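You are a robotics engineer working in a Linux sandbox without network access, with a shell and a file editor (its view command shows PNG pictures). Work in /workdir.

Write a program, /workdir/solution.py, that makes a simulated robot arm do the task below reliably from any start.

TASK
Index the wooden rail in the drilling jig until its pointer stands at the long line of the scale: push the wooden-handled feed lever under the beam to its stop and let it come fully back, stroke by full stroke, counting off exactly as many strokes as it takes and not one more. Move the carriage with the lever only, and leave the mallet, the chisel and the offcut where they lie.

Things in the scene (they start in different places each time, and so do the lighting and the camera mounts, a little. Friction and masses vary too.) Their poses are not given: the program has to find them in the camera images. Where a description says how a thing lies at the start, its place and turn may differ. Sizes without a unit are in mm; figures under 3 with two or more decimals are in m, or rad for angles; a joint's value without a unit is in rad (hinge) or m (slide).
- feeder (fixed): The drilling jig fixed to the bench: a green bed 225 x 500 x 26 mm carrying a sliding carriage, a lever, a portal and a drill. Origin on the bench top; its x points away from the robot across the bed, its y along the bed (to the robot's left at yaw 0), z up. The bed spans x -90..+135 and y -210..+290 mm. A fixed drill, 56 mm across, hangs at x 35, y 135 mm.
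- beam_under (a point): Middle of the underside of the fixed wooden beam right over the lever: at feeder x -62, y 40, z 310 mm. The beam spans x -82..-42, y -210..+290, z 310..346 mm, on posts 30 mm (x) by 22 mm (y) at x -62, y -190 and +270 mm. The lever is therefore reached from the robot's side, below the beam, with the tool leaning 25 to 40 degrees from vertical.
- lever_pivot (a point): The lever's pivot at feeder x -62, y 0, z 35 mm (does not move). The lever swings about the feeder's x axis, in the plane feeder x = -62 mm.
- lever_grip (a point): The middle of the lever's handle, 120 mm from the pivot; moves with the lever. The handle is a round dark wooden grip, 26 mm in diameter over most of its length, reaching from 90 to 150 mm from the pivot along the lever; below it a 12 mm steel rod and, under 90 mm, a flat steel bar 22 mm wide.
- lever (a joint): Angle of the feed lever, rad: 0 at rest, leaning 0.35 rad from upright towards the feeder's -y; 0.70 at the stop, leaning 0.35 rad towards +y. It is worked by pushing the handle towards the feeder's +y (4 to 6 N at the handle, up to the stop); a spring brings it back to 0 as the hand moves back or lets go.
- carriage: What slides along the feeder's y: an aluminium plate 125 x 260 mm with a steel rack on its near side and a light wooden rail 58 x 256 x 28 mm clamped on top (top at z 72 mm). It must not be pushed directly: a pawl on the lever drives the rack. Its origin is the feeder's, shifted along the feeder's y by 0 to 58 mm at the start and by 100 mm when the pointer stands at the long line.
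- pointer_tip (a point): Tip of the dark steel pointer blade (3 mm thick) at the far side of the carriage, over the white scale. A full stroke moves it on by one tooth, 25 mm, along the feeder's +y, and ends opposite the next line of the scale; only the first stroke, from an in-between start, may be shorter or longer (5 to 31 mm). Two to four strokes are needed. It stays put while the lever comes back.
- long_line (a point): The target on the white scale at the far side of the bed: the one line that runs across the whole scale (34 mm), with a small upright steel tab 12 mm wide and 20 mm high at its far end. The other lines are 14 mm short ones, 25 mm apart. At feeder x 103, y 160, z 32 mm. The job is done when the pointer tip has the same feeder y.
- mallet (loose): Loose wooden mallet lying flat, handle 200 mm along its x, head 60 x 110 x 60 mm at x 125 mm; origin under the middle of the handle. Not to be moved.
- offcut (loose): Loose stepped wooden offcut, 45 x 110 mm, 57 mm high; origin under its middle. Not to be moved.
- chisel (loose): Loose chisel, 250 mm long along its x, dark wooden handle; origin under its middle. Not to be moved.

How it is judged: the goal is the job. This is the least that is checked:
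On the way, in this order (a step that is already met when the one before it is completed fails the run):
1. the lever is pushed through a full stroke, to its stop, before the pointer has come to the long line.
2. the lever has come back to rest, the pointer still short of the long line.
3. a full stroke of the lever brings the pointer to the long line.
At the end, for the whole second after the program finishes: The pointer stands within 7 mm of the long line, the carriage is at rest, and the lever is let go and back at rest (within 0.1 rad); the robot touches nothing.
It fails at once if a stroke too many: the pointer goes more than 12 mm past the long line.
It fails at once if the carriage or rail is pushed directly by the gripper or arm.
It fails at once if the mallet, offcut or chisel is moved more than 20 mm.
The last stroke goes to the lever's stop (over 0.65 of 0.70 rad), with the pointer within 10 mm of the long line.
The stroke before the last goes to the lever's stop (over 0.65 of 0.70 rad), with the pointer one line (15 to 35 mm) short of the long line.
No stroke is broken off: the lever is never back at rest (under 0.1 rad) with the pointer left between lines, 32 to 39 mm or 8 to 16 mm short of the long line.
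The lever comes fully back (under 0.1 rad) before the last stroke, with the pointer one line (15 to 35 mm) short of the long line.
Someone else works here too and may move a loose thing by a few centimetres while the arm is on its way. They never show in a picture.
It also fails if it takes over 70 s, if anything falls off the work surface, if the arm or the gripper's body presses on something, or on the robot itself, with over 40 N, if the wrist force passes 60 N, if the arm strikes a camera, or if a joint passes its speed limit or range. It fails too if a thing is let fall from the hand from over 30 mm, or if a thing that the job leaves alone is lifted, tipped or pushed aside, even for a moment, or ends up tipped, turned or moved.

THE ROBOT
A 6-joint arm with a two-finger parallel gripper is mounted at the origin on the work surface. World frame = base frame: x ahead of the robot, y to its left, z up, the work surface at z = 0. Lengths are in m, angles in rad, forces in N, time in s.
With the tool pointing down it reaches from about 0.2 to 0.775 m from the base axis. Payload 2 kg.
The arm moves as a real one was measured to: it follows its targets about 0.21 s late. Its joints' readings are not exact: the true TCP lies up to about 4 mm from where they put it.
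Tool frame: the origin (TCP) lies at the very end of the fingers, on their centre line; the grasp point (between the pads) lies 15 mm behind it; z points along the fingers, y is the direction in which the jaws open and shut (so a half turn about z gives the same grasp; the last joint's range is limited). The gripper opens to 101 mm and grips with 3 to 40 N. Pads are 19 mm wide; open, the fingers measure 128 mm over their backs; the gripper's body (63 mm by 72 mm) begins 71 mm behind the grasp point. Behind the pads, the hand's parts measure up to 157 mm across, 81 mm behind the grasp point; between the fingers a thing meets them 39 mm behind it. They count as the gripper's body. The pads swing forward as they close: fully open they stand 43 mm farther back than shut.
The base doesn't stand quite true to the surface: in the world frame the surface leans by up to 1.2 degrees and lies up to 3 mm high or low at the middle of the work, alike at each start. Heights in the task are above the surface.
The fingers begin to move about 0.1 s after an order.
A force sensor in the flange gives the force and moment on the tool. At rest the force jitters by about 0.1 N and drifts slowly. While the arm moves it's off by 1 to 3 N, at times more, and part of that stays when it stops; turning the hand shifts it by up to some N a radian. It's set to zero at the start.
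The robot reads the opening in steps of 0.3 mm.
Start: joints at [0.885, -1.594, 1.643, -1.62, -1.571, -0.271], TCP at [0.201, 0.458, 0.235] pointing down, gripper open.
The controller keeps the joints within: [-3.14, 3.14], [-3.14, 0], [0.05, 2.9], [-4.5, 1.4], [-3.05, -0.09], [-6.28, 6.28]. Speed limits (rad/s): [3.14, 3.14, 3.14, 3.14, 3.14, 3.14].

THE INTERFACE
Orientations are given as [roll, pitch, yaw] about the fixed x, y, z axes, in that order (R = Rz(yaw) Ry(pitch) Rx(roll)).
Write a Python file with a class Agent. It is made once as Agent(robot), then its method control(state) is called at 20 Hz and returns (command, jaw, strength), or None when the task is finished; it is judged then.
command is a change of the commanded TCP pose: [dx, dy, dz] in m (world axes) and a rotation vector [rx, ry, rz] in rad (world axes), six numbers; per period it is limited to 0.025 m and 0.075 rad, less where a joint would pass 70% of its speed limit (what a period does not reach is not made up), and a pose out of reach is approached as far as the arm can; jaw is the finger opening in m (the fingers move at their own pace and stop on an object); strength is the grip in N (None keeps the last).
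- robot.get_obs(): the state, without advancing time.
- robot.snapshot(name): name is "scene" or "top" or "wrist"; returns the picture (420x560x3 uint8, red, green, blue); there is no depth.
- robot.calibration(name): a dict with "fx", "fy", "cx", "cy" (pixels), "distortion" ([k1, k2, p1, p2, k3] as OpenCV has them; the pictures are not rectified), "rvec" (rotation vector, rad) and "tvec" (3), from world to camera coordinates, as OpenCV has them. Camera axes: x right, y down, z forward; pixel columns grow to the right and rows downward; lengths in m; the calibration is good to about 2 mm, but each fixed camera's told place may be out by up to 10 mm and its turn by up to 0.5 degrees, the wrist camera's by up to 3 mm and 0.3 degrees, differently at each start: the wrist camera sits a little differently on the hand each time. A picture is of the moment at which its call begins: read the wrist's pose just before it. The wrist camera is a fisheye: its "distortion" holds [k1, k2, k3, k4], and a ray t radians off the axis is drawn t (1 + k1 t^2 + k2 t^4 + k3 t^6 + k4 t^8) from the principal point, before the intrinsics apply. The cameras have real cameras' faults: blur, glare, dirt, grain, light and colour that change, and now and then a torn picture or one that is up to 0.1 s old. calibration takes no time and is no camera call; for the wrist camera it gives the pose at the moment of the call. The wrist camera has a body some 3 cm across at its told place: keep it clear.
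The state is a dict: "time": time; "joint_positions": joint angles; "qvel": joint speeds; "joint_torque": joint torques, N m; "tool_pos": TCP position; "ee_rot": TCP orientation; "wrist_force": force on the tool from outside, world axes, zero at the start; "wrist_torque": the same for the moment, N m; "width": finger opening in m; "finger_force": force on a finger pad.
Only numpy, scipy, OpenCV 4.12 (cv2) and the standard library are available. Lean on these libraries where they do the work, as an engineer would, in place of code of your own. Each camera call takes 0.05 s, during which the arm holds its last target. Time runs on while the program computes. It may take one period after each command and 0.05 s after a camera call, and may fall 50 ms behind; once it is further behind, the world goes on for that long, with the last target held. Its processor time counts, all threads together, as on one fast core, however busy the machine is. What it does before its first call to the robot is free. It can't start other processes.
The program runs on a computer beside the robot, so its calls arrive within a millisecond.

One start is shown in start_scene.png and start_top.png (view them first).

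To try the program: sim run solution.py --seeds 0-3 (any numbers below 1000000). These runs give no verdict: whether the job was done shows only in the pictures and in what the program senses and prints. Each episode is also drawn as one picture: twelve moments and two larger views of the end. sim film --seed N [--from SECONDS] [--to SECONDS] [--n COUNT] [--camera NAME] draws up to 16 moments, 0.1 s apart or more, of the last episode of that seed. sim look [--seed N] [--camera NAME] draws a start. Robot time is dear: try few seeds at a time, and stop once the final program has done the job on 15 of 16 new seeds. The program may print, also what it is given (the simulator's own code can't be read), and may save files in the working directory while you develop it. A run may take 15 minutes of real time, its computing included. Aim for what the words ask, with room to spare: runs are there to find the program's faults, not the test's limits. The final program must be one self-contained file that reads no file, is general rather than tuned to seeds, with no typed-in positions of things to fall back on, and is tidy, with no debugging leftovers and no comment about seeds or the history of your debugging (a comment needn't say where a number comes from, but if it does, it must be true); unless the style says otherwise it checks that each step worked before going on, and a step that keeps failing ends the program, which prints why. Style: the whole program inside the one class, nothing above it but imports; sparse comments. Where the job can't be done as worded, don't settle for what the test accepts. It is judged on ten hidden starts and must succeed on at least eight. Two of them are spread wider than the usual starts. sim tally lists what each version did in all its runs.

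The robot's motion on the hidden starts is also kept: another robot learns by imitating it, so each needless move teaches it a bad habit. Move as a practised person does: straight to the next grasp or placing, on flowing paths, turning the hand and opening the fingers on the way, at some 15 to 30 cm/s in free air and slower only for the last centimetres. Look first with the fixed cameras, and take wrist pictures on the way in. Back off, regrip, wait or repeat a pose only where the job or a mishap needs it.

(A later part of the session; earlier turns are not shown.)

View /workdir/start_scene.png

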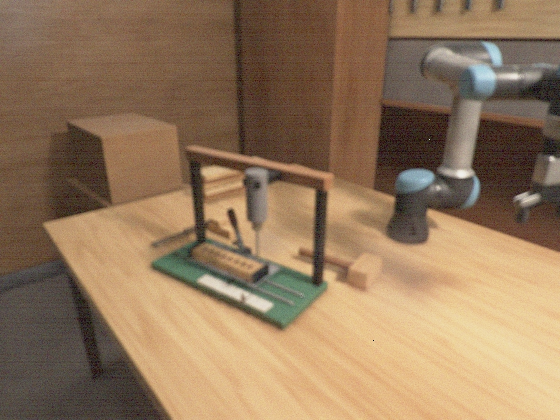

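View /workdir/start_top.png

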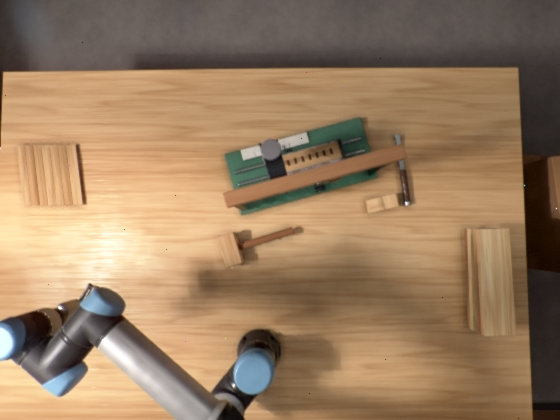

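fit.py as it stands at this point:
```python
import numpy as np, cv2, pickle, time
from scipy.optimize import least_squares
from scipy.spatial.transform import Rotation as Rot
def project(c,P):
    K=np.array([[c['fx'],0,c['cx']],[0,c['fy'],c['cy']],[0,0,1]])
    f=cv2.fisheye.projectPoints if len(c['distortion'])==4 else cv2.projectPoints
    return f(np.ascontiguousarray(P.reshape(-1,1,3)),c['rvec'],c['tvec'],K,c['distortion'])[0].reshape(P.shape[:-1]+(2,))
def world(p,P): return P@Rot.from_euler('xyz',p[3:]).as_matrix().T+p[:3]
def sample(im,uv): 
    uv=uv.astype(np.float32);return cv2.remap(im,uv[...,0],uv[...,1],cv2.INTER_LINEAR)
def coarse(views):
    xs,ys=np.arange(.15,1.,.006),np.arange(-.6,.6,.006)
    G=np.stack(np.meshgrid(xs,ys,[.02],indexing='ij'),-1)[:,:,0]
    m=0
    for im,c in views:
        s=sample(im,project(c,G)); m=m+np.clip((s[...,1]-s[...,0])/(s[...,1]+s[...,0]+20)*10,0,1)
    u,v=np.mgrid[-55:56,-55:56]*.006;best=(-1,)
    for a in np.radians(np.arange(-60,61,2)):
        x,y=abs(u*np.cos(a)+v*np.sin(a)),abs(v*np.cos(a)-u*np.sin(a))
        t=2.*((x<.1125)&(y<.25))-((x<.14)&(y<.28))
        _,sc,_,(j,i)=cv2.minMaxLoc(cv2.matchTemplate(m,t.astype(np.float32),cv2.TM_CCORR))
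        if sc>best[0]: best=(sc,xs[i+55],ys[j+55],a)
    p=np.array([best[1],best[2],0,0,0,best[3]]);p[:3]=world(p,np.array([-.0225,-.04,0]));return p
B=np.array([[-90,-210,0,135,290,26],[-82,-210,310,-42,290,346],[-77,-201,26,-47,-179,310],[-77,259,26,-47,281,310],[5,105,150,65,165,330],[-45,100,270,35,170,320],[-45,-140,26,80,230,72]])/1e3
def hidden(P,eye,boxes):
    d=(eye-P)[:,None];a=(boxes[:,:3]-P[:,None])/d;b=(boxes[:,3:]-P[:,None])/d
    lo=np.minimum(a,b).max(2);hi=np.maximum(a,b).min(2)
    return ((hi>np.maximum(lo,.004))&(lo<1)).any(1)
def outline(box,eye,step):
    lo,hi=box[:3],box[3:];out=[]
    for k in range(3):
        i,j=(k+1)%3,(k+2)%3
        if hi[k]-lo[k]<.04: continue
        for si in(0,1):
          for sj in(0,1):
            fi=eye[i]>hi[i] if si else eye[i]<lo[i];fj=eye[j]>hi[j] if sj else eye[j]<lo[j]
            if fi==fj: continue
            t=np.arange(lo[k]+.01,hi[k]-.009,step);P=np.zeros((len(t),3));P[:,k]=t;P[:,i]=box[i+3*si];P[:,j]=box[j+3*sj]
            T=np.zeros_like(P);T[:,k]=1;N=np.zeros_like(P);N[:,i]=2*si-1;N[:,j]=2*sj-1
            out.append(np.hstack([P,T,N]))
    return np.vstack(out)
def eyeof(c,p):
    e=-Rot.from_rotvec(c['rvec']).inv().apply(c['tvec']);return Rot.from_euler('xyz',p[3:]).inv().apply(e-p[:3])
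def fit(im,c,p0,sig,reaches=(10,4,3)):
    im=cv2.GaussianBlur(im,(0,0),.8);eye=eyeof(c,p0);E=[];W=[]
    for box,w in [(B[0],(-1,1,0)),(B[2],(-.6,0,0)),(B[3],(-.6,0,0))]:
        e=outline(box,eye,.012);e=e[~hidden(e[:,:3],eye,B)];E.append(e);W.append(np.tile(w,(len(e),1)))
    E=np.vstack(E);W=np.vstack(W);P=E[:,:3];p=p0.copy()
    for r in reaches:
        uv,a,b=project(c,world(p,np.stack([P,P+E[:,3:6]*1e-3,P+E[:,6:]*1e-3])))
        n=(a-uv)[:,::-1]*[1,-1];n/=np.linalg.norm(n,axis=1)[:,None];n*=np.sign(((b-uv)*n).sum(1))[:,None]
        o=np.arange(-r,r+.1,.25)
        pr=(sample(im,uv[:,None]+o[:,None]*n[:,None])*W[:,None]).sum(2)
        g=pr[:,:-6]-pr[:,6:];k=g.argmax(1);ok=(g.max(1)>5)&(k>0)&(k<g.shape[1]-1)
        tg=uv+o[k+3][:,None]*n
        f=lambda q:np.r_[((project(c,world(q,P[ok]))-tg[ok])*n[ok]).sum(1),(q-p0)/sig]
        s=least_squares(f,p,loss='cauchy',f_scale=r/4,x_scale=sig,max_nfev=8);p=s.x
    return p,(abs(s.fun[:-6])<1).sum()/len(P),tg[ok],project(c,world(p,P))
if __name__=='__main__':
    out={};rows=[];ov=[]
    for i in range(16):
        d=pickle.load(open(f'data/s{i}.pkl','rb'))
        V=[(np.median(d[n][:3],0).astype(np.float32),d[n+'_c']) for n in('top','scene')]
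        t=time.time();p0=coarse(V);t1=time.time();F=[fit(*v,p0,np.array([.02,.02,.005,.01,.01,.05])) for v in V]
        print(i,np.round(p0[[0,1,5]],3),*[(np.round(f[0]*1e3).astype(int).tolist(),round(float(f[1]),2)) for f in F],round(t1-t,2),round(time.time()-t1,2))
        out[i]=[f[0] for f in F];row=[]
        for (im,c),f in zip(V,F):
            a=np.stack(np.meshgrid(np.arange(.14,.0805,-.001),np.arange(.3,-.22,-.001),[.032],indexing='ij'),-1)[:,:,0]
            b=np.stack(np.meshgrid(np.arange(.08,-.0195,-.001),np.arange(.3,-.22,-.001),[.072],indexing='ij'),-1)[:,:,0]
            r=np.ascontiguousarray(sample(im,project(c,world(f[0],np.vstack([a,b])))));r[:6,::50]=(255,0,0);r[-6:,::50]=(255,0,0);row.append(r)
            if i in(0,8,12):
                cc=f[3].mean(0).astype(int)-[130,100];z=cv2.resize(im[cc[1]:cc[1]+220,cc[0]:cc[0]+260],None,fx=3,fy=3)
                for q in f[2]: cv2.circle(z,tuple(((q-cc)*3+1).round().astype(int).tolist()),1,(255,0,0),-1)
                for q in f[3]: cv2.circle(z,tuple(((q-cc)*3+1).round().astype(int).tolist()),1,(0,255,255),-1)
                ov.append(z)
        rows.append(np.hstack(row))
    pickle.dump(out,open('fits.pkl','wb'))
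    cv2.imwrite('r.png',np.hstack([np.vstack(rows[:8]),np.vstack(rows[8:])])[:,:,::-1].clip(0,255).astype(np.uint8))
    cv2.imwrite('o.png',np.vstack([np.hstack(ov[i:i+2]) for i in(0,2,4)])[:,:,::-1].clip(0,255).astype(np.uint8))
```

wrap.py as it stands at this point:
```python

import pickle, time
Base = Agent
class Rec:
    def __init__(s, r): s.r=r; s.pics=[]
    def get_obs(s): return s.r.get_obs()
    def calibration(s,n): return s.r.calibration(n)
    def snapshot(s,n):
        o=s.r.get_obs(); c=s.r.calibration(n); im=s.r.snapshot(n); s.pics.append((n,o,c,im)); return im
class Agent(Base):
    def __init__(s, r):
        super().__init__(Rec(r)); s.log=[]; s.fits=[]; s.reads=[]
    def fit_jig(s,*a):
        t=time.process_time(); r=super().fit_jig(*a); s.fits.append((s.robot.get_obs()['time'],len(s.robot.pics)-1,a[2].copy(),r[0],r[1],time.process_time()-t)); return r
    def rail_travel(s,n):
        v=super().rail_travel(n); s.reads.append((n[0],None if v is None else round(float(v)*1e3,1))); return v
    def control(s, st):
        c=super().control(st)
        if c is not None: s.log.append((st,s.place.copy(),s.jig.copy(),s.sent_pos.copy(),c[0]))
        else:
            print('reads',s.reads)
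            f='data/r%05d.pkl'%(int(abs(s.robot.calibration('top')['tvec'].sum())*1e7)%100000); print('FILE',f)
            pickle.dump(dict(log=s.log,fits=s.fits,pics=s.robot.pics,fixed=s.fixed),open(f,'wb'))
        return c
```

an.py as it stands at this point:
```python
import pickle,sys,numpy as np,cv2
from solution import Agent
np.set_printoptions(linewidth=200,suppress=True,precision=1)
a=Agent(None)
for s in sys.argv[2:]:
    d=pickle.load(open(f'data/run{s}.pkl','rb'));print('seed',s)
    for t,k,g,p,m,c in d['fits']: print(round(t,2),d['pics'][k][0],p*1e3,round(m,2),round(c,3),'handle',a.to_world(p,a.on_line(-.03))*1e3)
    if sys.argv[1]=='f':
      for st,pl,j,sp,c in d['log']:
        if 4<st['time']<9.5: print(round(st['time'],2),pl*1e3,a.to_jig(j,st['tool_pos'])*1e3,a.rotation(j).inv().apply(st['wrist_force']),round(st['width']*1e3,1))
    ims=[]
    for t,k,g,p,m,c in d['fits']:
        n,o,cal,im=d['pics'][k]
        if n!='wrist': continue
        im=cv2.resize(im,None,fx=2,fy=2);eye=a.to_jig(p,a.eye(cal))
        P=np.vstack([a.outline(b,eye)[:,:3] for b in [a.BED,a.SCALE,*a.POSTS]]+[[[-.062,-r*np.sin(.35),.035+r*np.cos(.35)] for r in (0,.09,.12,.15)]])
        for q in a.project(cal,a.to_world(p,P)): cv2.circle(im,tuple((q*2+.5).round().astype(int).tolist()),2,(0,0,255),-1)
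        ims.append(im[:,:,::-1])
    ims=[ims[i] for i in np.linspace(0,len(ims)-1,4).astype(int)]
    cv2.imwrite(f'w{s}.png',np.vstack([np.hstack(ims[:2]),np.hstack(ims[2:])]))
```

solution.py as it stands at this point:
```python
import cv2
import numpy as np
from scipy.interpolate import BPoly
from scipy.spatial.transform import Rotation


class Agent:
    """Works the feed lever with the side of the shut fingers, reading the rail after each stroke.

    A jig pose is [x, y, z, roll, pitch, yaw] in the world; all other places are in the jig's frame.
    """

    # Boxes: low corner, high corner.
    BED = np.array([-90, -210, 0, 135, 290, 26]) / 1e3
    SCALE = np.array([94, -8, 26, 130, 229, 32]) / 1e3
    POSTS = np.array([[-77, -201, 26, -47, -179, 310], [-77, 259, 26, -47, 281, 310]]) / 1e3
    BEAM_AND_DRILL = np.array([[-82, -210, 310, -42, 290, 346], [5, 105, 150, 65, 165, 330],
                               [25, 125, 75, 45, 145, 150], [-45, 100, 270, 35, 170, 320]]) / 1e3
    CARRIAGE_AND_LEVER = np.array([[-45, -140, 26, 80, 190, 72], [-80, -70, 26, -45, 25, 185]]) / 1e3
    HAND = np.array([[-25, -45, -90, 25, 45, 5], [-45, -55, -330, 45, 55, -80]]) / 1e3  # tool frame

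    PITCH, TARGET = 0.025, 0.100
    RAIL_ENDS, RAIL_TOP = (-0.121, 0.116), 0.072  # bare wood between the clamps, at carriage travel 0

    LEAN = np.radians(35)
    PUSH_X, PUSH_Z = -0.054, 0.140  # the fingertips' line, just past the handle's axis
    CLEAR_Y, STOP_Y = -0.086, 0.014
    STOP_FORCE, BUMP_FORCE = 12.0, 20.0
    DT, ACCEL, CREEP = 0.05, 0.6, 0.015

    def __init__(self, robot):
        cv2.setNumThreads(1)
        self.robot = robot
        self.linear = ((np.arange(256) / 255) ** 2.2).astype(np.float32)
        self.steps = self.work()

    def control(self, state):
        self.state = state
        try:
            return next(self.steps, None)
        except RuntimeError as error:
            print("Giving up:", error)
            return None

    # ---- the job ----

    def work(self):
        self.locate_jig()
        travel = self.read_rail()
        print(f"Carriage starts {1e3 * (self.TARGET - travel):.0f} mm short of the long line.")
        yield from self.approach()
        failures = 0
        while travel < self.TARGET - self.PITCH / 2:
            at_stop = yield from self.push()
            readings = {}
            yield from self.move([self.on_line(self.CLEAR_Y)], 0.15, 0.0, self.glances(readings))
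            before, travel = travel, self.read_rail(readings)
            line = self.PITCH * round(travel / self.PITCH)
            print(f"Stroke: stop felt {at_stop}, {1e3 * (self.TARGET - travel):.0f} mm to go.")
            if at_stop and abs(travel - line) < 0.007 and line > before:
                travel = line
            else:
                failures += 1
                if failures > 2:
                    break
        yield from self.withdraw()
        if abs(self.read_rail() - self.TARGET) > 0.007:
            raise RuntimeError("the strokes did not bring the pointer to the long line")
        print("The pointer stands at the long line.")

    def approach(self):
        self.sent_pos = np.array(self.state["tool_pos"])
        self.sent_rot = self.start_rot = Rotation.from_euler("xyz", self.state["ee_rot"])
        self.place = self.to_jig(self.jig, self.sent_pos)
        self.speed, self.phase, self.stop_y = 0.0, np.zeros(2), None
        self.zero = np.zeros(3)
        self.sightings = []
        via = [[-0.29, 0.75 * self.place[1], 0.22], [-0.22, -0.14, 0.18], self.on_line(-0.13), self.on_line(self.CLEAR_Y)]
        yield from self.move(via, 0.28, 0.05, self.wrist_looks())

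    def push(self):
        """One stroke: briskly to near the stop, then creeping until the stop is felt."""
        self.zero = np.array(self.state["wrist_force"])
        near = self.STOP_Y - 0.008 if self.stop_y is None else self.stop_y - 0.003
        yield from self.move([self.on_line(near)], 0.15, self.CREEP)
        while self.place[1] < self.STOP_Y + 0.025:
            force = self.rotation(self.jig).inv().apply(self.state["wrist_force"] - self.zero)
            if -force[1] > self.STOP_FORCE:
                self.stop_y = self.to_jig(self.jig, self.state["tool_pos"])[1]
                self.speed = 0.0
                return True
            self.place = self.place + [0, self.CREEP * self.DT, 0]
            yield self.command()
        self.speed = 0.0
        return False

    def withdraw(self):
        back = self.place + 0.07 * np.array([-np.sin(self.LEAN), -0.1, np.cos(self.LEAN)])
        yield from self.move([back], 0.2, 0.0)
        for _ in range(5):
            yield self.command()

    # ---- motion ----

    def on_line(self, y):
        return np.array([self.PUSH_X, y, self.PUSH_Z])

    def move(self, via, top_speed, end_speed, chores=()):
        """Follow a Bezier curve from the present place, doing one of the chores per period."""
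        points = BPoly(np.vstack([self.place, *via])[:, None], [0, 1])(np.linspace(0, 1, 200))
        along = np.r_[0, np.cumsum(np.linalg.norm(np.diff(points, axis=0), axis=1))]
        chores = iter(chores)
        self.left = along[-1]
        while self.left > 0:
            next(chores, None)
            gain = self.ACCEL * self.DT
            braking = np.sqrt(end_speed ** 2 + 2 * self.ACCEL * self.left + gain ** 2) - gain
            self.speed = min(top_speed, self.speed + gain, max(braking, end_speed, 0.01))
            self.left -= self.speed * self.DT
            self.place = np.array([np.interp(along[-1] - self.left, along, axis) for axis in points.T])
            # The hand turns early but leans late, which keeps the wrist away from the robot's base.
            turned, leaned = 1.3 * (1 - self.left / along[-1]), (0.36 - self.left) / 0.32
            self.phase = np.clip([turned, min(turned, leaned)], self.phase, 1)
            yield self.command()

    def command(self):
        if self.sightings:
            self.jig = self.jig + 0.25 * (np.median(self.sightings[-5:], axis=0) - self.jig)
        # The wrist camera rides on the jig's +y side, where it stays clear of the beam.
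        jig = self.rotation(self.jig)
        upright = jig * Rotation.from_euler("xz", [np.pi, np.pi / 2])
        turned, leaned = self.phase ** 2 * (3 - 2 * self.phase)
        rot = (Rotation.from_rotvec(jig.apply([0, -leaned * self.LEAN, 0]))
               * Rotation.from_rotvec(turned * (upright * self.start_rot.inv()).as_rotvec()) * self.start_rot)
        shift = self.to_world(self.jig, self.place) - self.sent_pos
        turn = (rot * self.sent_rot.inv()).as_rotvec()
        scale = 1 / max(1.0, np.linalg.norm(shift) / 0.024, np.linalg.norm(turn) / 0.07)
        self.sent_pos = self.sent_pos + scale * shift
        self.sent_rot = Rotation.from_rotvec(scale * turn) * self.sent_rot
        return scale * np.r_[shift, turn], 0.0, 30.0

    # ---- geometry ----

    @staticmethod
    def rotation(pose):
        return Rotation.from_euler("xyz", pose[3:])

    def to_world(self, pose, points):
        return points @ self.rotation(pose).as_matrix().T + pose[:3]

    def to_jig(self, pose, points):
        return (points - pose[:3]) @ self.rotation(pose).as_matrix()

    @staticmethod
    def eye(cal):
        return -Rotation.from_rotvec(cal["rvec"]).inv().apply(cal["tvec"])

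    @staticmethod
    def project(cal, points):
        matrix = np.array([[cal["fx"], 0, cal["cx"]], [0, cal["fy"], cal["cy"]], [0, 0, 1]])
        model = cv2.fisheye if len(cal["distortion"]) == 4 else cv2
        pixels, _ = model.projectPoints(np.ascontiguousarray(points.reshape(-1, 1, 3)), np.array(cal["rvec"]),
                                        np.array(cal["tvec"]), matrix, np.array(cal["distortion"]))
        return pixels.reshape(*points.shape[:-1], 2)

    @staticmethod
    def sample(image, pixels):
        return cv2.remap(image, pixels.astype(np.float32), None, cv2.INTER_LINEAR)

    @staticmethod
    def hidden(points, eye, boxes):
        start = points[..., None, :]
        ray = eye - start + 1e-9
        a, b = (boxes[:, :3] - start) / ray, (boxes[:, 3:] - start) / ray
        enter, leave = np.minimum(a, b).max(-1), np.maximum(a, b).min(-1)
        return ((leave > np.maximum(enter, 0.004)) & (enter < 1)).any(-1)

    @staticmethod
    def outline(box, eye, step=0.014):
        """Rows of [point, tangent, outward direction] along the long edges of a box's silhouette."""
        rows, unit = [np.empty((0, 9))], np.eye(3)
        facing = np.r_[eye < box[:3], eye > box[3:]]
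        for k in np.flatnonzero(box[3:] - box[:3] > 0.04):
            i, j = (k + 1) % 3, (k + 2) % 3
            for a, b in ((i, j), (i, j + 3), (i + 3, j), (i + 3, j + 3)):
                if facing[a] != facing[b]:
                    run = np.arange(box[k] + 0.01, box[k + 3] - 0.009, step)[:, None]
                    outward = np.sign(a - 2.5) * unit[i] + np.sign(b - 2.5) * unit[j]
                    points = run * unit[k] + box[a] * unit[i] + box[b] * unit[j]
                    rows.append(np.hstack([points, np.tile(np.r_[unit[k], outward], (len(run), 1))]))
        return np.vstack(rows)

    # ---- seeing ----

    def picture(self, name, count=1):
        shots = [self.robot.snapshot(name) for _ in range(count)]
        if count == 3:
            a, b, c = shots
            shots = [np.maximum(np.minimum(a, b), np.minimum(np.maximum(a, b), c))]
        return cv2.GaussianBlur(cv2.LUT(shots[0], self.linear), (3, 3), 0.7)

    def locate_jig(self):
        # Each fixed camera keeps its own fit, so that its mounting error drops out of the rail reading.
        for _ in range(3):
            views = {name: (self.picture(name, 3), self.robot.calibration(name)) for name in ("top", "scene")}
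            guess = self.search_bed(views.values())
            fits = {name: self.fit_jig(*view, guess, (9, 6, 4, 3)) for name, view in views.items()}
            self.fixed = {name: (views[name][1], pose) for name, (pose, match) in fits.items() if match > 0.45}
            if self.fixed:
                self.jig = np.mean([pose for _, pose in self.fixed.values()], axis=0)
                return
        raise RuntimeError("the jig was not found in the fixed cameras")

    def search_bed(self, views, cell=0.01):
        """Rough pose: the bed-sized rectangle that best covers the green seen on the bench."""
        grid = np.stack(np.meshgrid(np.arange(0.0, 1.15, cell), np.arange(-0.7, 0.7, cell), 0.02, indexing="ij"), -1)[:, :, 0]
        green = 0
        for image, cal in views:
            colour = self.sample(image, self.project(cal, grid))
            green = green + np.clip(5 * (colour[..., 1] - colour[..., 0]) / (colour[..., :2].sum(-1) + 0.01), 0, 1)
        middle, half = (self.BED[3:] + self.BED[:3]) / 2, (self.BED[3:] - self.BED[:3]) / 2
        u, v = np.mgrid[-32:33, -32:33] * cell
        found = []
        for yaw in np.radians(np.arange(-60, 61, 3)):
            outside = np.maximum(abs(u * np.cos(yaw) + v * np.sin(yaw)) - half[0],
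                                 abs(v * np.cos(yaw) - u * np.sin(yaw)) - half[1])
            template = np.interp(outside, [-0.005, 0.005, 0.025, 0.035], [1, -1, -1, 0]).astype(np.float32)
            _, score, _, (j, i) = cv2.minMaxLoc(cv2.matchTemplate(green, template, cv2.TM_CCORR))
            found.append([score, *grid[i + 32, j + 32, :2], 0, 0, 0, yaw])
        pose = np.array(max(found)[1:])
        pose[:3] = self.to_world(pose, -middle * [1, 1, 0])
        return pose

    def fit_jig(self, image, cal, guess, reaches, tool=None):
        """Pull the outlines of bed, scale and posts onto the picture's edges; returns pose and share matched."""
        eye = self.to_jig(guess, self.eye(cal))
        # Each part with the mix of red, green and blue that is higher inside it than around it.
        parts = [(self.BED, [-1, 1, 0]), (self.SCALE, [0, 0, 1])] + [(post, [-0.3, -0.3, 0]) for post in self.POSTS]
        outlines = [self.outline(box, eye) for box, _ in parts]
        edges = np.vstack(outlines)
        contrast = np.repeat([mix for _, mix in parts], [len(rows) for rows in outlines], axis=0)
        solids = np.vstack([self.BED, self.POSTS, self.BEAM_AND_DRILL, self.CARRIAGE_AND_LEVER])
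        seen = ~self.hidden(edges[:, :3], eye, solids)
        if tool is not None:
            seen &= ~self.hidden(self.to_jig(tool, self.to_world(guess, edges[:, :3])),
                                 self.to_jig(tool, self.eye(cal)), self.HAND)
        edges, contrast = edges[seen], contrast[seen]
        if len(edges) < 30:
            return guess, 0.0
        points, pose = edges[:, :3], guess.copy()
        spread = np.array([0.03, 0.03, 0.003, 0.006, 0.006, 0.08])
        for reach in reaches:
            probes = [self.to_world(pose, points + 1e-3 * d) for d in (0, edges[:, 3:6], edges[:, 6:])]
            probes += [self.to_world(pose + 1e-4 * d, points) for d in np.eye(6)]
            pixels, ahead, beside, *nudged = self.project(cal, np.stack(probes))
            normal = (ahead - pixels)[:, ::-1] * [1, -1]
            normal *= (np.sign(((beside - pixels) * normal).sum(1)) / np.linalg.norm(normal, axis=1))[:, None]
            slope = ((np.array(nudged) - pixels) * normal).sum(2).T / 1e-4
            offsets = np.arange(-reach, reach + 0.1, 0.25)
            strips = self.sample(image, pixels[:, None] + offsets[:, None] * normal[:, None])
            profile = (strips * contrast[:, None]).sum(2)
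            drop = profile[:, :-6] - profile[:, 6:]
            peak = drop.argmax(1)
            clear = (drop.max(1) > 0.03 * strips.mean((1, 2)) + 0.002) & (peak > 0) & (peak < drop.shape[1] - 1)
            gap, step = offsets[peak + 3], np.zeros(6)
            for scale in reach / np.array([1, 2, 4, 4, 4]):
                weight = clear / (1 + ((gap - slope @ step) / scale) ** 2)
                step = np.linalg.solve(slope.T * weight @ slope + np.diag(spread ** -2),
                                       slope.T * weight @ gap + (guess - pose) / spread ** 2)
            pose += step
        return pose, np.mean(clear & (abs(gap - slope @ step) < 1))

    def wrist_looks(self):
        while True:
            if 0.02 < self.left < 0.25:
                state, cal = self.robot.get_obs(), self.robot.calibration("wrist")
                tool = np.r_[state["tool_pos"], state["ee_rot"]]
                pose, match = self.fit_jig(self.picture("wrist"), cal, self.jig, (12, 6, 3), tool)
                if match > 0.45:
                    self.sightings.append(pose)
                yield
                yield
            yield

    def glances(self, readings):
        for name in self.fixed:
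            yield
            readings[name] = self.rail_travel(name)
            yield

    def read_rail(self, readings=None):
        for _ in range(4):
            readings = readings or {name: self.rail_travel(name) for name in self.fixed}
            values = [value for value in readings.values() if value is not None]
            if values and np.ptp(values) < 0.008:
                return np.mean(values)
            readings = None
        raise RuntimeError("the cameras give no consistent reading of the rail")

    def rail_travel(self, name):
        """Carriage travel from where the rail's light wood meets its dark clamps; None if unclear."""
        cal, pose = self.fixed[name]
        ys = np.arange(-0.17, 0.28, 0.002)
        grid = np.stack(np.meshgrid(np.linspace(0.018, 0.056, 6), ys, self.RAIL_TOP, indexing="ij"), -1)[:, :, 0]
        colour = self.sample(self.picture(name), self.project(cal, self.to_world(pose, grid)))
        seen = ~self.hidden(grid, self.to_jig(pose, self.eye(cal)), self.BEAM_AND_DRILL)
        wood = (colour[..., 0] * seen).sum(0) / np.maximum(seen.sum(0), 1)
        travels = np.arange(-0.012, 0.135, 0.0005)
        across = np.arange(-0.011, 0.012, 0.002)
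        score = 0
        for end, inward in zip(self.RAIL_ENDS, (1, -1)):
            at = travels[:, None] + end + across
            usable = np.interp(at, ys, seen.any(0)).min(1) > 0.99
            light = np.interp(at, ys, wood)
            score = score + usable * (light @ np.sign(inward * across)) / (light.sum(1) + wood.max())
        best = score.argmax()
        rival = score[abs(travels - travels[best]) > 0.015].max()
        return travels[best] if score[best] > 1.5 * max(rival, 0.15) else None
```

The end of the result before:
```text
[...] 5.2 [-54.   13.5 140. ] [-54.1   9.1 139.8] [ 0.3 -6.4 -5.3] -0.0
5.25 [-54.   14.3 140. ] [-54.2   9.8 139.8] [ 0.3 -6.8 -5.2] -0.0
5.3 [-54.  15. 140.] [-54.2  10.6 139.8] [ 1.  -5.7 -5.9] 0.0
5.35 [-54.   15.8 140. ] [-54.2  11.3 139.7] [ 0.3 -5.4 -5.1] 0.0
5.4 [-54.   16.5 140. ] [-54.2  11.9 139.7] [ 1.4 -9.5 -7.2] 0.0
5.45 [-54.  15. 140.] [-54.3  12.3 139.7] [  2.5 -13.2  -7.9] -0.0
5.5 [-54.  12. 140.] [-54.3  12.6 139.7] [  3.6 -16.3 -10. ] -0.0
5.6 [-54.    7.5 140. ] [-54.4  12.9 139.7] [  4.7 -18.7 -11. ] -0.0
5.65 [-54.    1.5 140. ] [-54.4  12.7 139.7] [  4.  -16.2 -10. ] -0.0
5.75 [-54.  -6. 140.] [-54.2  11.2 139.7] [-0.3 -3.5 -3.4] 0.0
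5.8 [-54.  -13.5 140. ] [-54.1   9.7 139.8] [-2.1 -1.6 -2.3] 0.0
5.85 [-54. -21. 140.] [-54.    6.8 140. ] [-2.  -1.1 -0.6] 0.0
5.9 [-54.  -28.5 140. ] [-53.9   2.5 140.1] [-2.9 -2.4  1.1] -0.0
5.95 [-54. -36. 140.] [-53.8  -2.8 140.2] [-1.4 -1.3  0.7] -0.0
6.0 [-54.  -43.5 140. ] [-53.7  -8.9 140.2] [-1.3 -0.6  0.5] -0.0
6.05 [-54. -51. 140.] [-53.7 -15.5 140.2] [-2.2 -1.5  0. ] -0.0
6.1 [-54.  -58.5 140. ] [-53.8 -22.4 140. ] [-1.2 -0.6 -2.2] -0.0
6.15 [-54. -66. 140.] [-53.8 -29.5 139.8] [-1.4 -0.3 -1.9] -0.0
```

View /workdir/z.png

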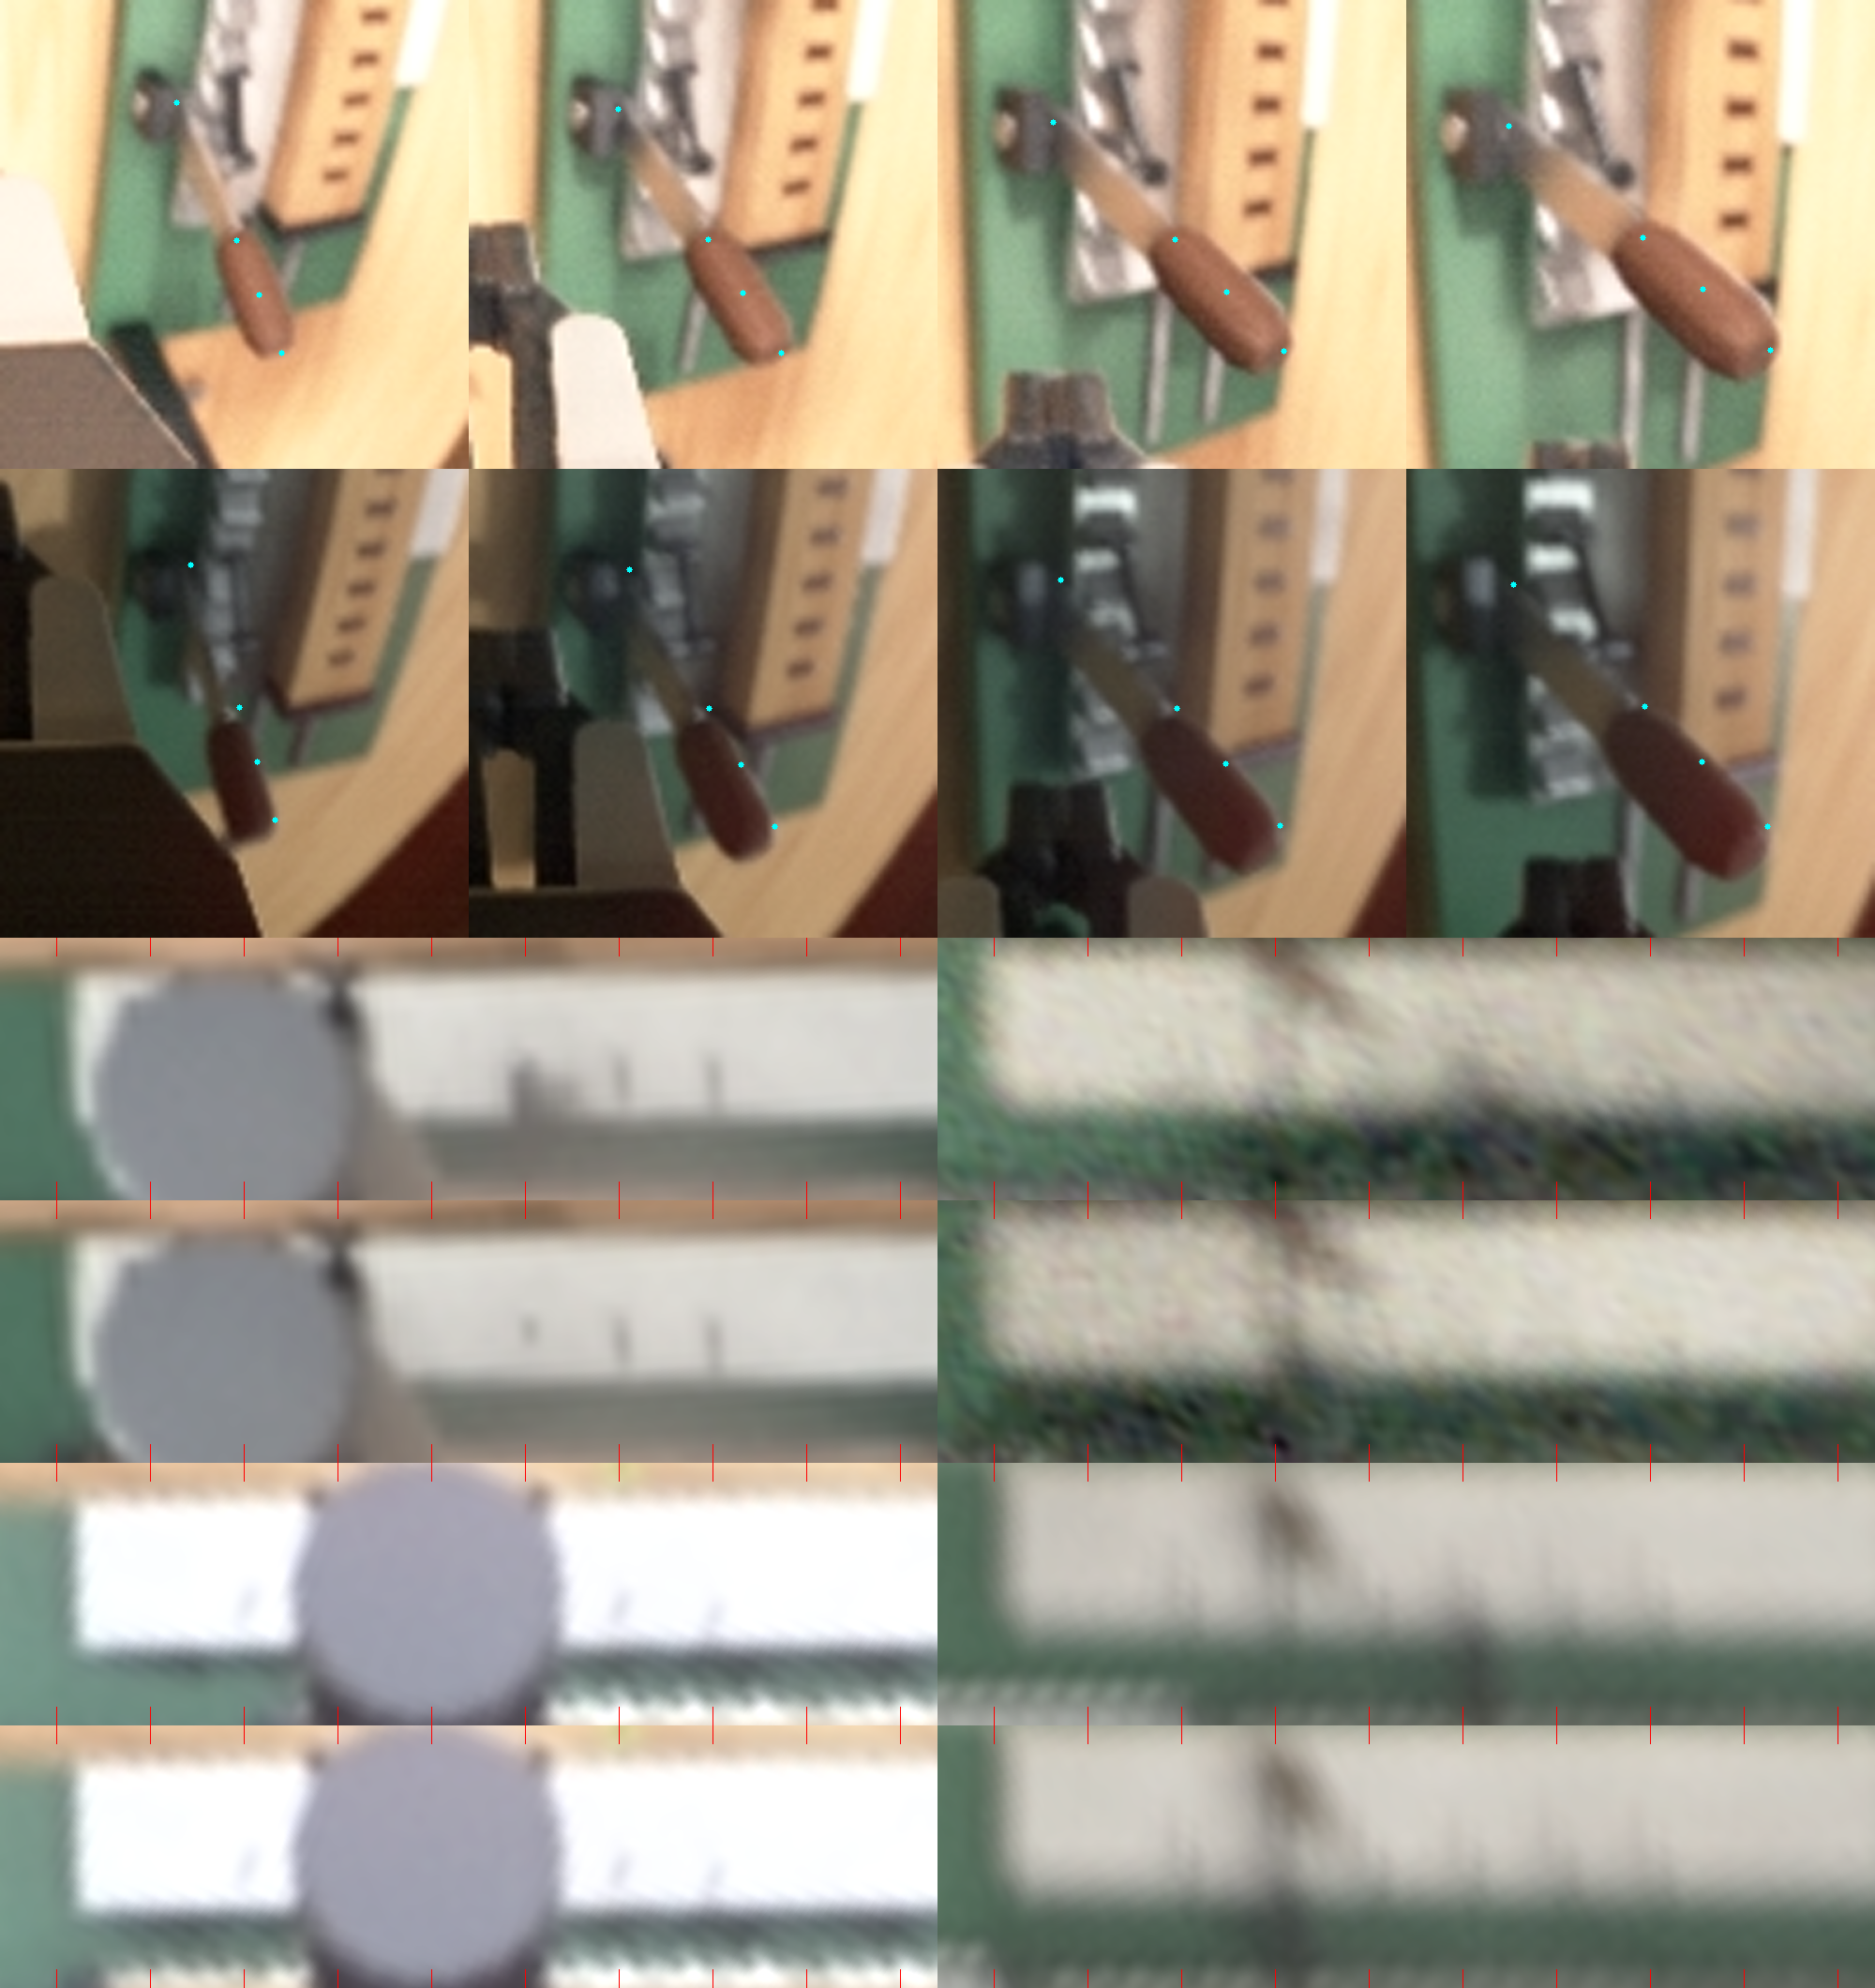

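```bash
cd /workdir; python3 - <<'E'
s=open('solution.py').read()
def cut(a,b,new):
    global s
    i=s.index(a);j=s.index(b,i);s=s[:i]+new+s[j:]
def rep(a,b):
    global s
    assert a in s,a
    s=s.replace(a,b)
rep("from scipy.spatial","from scipy.optimize import least_squares\nfrom scipy.spatial")
cut("    HAND =","    def __init__",'''
    PITCH, TARGET = 0.025, 0.100
    RAIL_ENDS, RAIL_TOP = (-0.119, 0.118), 0.072  # bare wood between the clamps, at carriage travel 0
    LEVER_AXIS = np.array([0, -np.sin(0.35), np.cos(0.35)])  # at rest
    HANDLE = np.array([-0.062, 0, 0.035]) + 0.120 * LEVER_AXIS

    LEAN = np.radians(35)
    PUSH_X, PUSH_Z = -0.053, 0.147  # the fingertips' line, just past the handle's axis
    CLEAR_Y, STOP_Y = -0.086, 0.015  # fingertips clear of the resting handle; lever at its stop
    STOP_FORCE, BUMP_FORCE = 12.0, 20.0
    DT, ACCEL, CREEP = 0.05, 0.6, 0.012

''')
cut("    def work(self)","    def command(self)",'''    def work(self):
        self.locate_jig()
        travel = self.read_rail()
        print(f"The pointer starts {1e3 * (self.TARGET - travel):.0f} mm short of the long line.")
        yield from self.approach()
        failures = 0
        while travel < self.TARGET - self.PITCH / 2 and failures < 3:
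            at_stop = yield from self.push()
            readings = {}
            yield from self.move([self.on_line(self.CLEAR_Y)], 0.16, 0.0, self.rail_looks(readings))
            before, travel = travel, self.read_rail(readings)
            line = self.PITCH * round(travel / self.PITCH)
            print(f"Stroke {'to' if at_stop else 'not to'} the stop, {1e3 * (self.TARGET - travel):.0f} mm to go.")
            if not (at_stop and abs(travel - line) < 0.007 and line > before - 0.003 and travel > before + 0.002):
                failures += 1
                yield from self.aim_again()
        yield from self.withdraw()
        if not at_stop or abs(self.read_rail() - self.TARGET) > 0.007:
            raise RuntimeError("no full stroke brought the pointer to the long line")
        print("The pointer stands at the long line.")

    def approach(self):
        self.sent_pos = np.array(self.state["tool_pos"])
        self.sent_rot = self.start_rot = Rotation.from_euler("xyz", self.state["ee_rot"])
        self.place = self.to_jig(self.jig, self.sent_pos)
        via = [[-0.29, 0.75 * self.place[1], 0.22], [-0.22, -0.14, 0.18],
               self.on_line(-0.13), self.on_line(self.CLEAR_Y)]
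        for command in self.move(via, 0.28, 0.05, self.handle_looks()):
            if np.linalg.norm(self.state["wrist_force"]) > self.BUMP_FORCE:
                raise RuntimeError("the hand met something on its way to the lever")
            yield command

    def push(self):
        """One stroke, brisk at first and creeping at the end; tells whether the stop was felt."""
        unloaded = np.array(self.state["wrist_force"])
        near = self.on_line(self.stop_y - self.stop_doubt)
        for end, speed in ((near, 0.16), (self.on_line(self.STOP_Y + 0.025), self.CREEP)):
            for command in self.move([end], speed, self.CREEP):
                yield command
                load = self.rotation(self.jig).inv().apply(self.state["wrist_force"] - unloaded)
                if -load[1] > self.STOP_FORCE or np.linalg.norm(load) > self.BUMP_FORCE:
                    # The arm lags behind its target: drop the lead so that the force stops rising.
                    reached = self.to_jig(self.jig, self.state["tool_pos"])[1]
                    self.place, self.speed = self.on_line(reached), 0.0
                    if abs(reached - self.STOP_Y) > 0.02:
                        return False
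                    self.stop_y, self.stop_doubt = reached, 0.003
                    return True
        self.speed = 0.0
        return False

    def aim_again(self):
        self.rays, self.stop_y, self.stop_doubt = [], self.STOP_Y, 0.015
        for period in range(16):
            if 6 <= period < 10:
                self.sight_handle()
            yield self.command()

    def withdraw(self):
        back = self.place + 0.07 * np.array([-np.sin(self.LEAN), -0.1, np.cos(self.LEAN)])
        yield from self.move([back], 0.2, 0.0)
        for _ in range(3):
            yield self.command()

    # ---- motion ----

    def on_line(self, y):
        return np.array([self.PUSH_X, y, self.PUSH_Z])

    def move(self, via, top_speed, end_speed, chores=()):
        """Follow a Bezier curve from the present place, doing one of the chores per period."""
        points = BPoly(np.vstack([self.place, *via])[:, None], [0, 1])(np.linspace(0, 1, 200))
        along = np.r_[0, np.cumsum(np.linalg.norm(np.diff(points, axis=0), axis=1))]
        chores = iter(chores)
        self.left = along[-1]
        while self.left > 0:
            next(chores, None)
            gain = self.ACCEL * self.DT
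            braking = np.sqrt(end_speed ** 2 + 2 * self.ACCEL * self.left + gain ** 2) - gain
            wrist = self.sent_pos - self.sent_rot.apply([0, 0, 0.33])
            near_base = max(0.08, 1.6 * (np.hypot(*wrist[:2]) - 0.1))  # spares the base joint
            self.speed = min(top_speed, near_base, self.speed + gain, max(braking, end_speed, 0.01))
            self.left -= self.speed * self.DT
            self.place = np.array([np.interp(along[-1] - self.left, along, axis) for axis in points.T])
            # The hand turns early but leans late, which keeps the wrist away from the robot's base.
            turned, leaned = 1.3 * (1 - self.left / along[-1]), (0.36 - self.left) / 0.32
            self.phase = np.clip([turned, min(turned, leaned)], self.phase, 1)
            yield self.command()

''')
rep('''        if self.sightings:
            self.jig = self.jig + 0.25 * (np.median(self.sightings[-5:], axis=0) - self.jig)
''','''        self.jig = self.jig + 0.25 * (self.rough + np.r_[self.correction, 0, 0, 0] - self.jig)
''')
rep("        self.steps = self.work()",'''        self.speed, self.phase = 0.0, np.zeros(2)
        self.rays, self.correction = [], np.zeros(3)
        self.stop_y, self.stop_doubt = self.STOP_Y, 0.015
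        self.steps = self.work()''')
rep("self.jig = np.mean([pose","self.jig = self.rough = np.mean([pose")
rep("reaches, tool=None)","reaches=(9, 6, 4, 3))");rep(", guess, (9, 6, 4, 3))",", guess)")
cut("        if tool is not None:","        edges, contrast = edges[seen]","")
cut("    def wrist_looks","    def read_rail",'''    def handle_looks(self):
        while True:
            if 0.015 < self.left < 0.22:
                self.sight_handle()
                yield
            yield

    def sight_handle(self, cell=0.001):
        """Add a wrist camera ray to the resting handle, and shift the jig to where the rays meet."""
        cal = self.robot.calibration("wrist")
        image, eye = self.picture("wrist"), self.eye(cal)
        middle, axis = self.to_world(self.rough, self.HANDLE), self.rotation(self.rough).apply(self.LEVER_AXIS)
        side = np.cross(axis, eye - middle)
        basis = cell * np.array([axis, side / np.linalg.norm(side)])
        patch = self.sample(image, self.project(cal, middle + np.mgrid[-70:71:2, -56:57:2].transpose(1, 2, 0) @ basis))
        # The handle is redder than the light wood, the steel and the bed behind it.
        red = (patch[..., 0] - patch[..., 1]) / (patch[..., 0] + patch[..., 1] + 0.01)
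        red = cv2.resize(np.maximum(red, np.percentile(red, 65)), (113, 141))
        u, v = np.abs(np.mgrid[-40:41, -23:24])
        template = (np.hypot(np.maximum(u - 21, 0), np.maximum(v - 3, 0)) <= 10).astype(np.float32)
        _, score, _, (j, i) = cv2.minMaxLoc(cv2.matchTemplate(red, template, cv2.TM_CCOEFF_NORMED))
        if score < 0.6:
            return
        ray = middle + np.array([i - 30, j - 33]) @ basis - eye
        self.rays.append((eye - middle, ray / np.linalg.norm(ray)))
        if len(self.rays) >= 3:
            eyes, rays = np.swapaxes(self.rays, 0, 1)

            def misses(shift):
                return np.r_[np.linalg.norm(np.cross(shift - eyes, rays), axis=1) / 0.002, shift / [0.02, 0.02, 0.005]]

            self.correction = least_squares(misses, self.correction, loss="soft_l1", x_scale=0.01, max_nfev=20).x
            self.stop_doubt = 0.007

    def rail_looks(self, readings):
        for name in self.fixed:
            yield from range(3)
            readings[name] = self.rail_travel(name)

''')
open('solution.py','w').write(s)
w=open('wrap.py').read()
i=w.index("    def fit_jig");j=w.index("    def rail_travel")
w=w[:i]+w[j:]
w=w.replace("fixed=s.fixed","fixed=s.fixed,rough=s.rough").replace("print('reads',s.reads)","print('reads',s.reads); print('rough',s.rough.round(3),'corr',(s.correction*1e3).round(1),len(s.rays),'stop',round(s.stop_y*1e3,1))")
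open('wrap.py','w').write(w)
E
cat > hs.py <<'E'
import pickle,sys,numpy as np,cv2,time
from solution import Agent
np.set_printoptions(linewidth=200,suppress=True,precision=1)
mt=cv2.matchTemplate;last={}
def spy(r,t,m): o=mt(r,t,m);last.update(r=r,o=o,t=t);return o
cv2.matchTemplate=spy
class F:
    def calibration(s,n): return s.c
    def snapshot(s,n): return s.im
rows=[]
for s in sys.argv[1:]:
    d=pickle.load(open(f'data/run{s}.pkl','rb'));f=F();a=Agent(f);a.rough=np.mean([p for _,p in d['fixed'].values()],0);row=[];sc=[];tm=0
    for n,o,f.c,f.im in d['pics']:
        if n!='wrist': continue
        t=time.process_time();a.sight_handle();tm=max(tm,time.process_time()-t);_,m,_,(j,i)=cv2.minMaxLoc(last['o']);sc.append(round(m,2))
        z=cv2.cvtColor(cv2.normalize(last['r'],None,0,255,cv2.NORM_MINMAX).astype(np.uint8),8)
        cv2.drawContours(z,cv2.findContours(last['t'].astype(np.uint8),0,1)[0],-1,(0,0,255),1,offset=(j,i));row.append(z)
    e,r=np.swapaxes(a.rays,0,1)
    print(s,sc,'corr',a.correction*1e3,'miss',np.linalg.norm(np.cross(a.correction-e,r),axis=1)*1e3,'handle',(a.to_world(a.rough,a.HANDLE)+a.correction)*1e3,round(tm,3))
    rows.append(np.hstack((row+[z*0]*10)[:10]))
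cv2.imwrite('h.png',np.vstack(rows))
E
OPENBLAS_NUM_THREADS=1 python3 hs.py 0 1
sed -i 's/^    def picture.*/    def sight_handle(s): s.robot.t+=.05/; /def fit_jig/d; s/g.jig=np/g.jig=g.rough=np/' kin.py; python3 kin.py
```

View /workdir/h.png

```text
0 [0.72, 0.68, 0.74, 0.8, 0.8, 0.79] corr [ 5.  5. -0.] miss [2.4 0.5 1.4 0.9 0.9 0.9] handle [ 485.2 -113.9  149.2] 0.027
1 [0.59, 0.66, 0.67, 0.71, 0.69, 0.7] corr [ 1.1 -8.9  2.3] miss [0.5 2.3 1.7 1.4 1.2] handle [ 581.8 -196.8  146. ] 0.027
[[ 0.915 -0.403  0.     0.202]
 [-0.403 -0.915  0.     0.457]
 [ 0.    -0.    -1.     0.234]
 [ 0.     0.     0.     1.   ]]
0.46 -0.22 -0.2 T 4.0 qd 1.28 clear [0.025 0.012] [0.044 0.031] q2min -2.34 q3max 2.4 [-1.32 -1.93  2.38 -2.31 -1.03 -2.61]
0.46 -0.22 0.5 T 6.0 qd 1.43 clear [0.025 0.012] [0.028 0.028] q2min -2.66 q3max 2.19 [-1.23 -1.51  1.92 -1.87 -0.97 -3.34]
0.46 0.16 -0.2 T 3.0 qd 0.88 clear [0.025 0.012] [0.044 0.039] q2min -2.48 q3max 2.6 [-0.05 -2.2   2.57 -2.55 -1.66 -1.44]
0.46 0.16 0.5 T 3.5 qd 1.99 clear [0.019 0.012] [0.019 0.035] q2min -2.46 q3max 2.45 [-0.59 -2.07  2.45 -2.26 -1.04 -2.58]
0.52 -0.22 -0.2 T 3.8 qd 1.09 clear [0.025 0.012] [0.044 0.031] q2min -2.16 q3max 2.36 [-1.14 -1.78  2.31 -2.48 -1.09 -2.42]
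0.52 -0.22 0.5 T 5.0 qd 1.54 clear [0.025 0.012] [0.039 0.027] q2min -2.48 q3max 2.18 [-1.12 -1.42  1.84 -1.95 -0.96 -3.2 ]
0.52 0.16 -0.2 T 2.7 qd 1.1 clear [0.025 0.012] [0.044 0.039] q2min -2.25 q3max 2.53 [-0.03 -1.97  2.48 -2.68 -1.67 -1.43]
0.52 0.16 0.5 T 3.1 qd 1.76 clear [0.025 0.012] [0.044 0.035] q2min -2.22 q3max 2.38 [-0.49 -1.85  2.34 -2.44 -1.07 -2.46]
0.7 -0.22 -0.2 T 4.1 qd 1.14 clear [0.025 0.012] [0.045 0.032] q2min -1.75 q3max 2.08 [-0.79 -1.39  1.95 -2.66 -1.25 -2.07]
0.7 -0.22 0.5 T 4.4 qd 1.44 clear [0.025 0.012] [0.044 0.026] q2min -2.11 q3max 2.06 [-0.86 -1.11  1.46 -2.07 -0.97 -2.89]
0.7 0.16 -0.2 T 3.0 qd 1.39 clear [0.025 0.012] [0.045 0.042] q2min -1.74 q3max 2.2 [-0.02 -1.49  2.09 -2.78 -1.67 -1.42]
0.7 0.16 0.5 T 3.3 qd 1.33 clear [0.025 0.012] [0.044 0.033] q2min -1.75 q3max 2.03 [-0.32 -1.37  1.91 -2.56 -1.14 -2.29]
```

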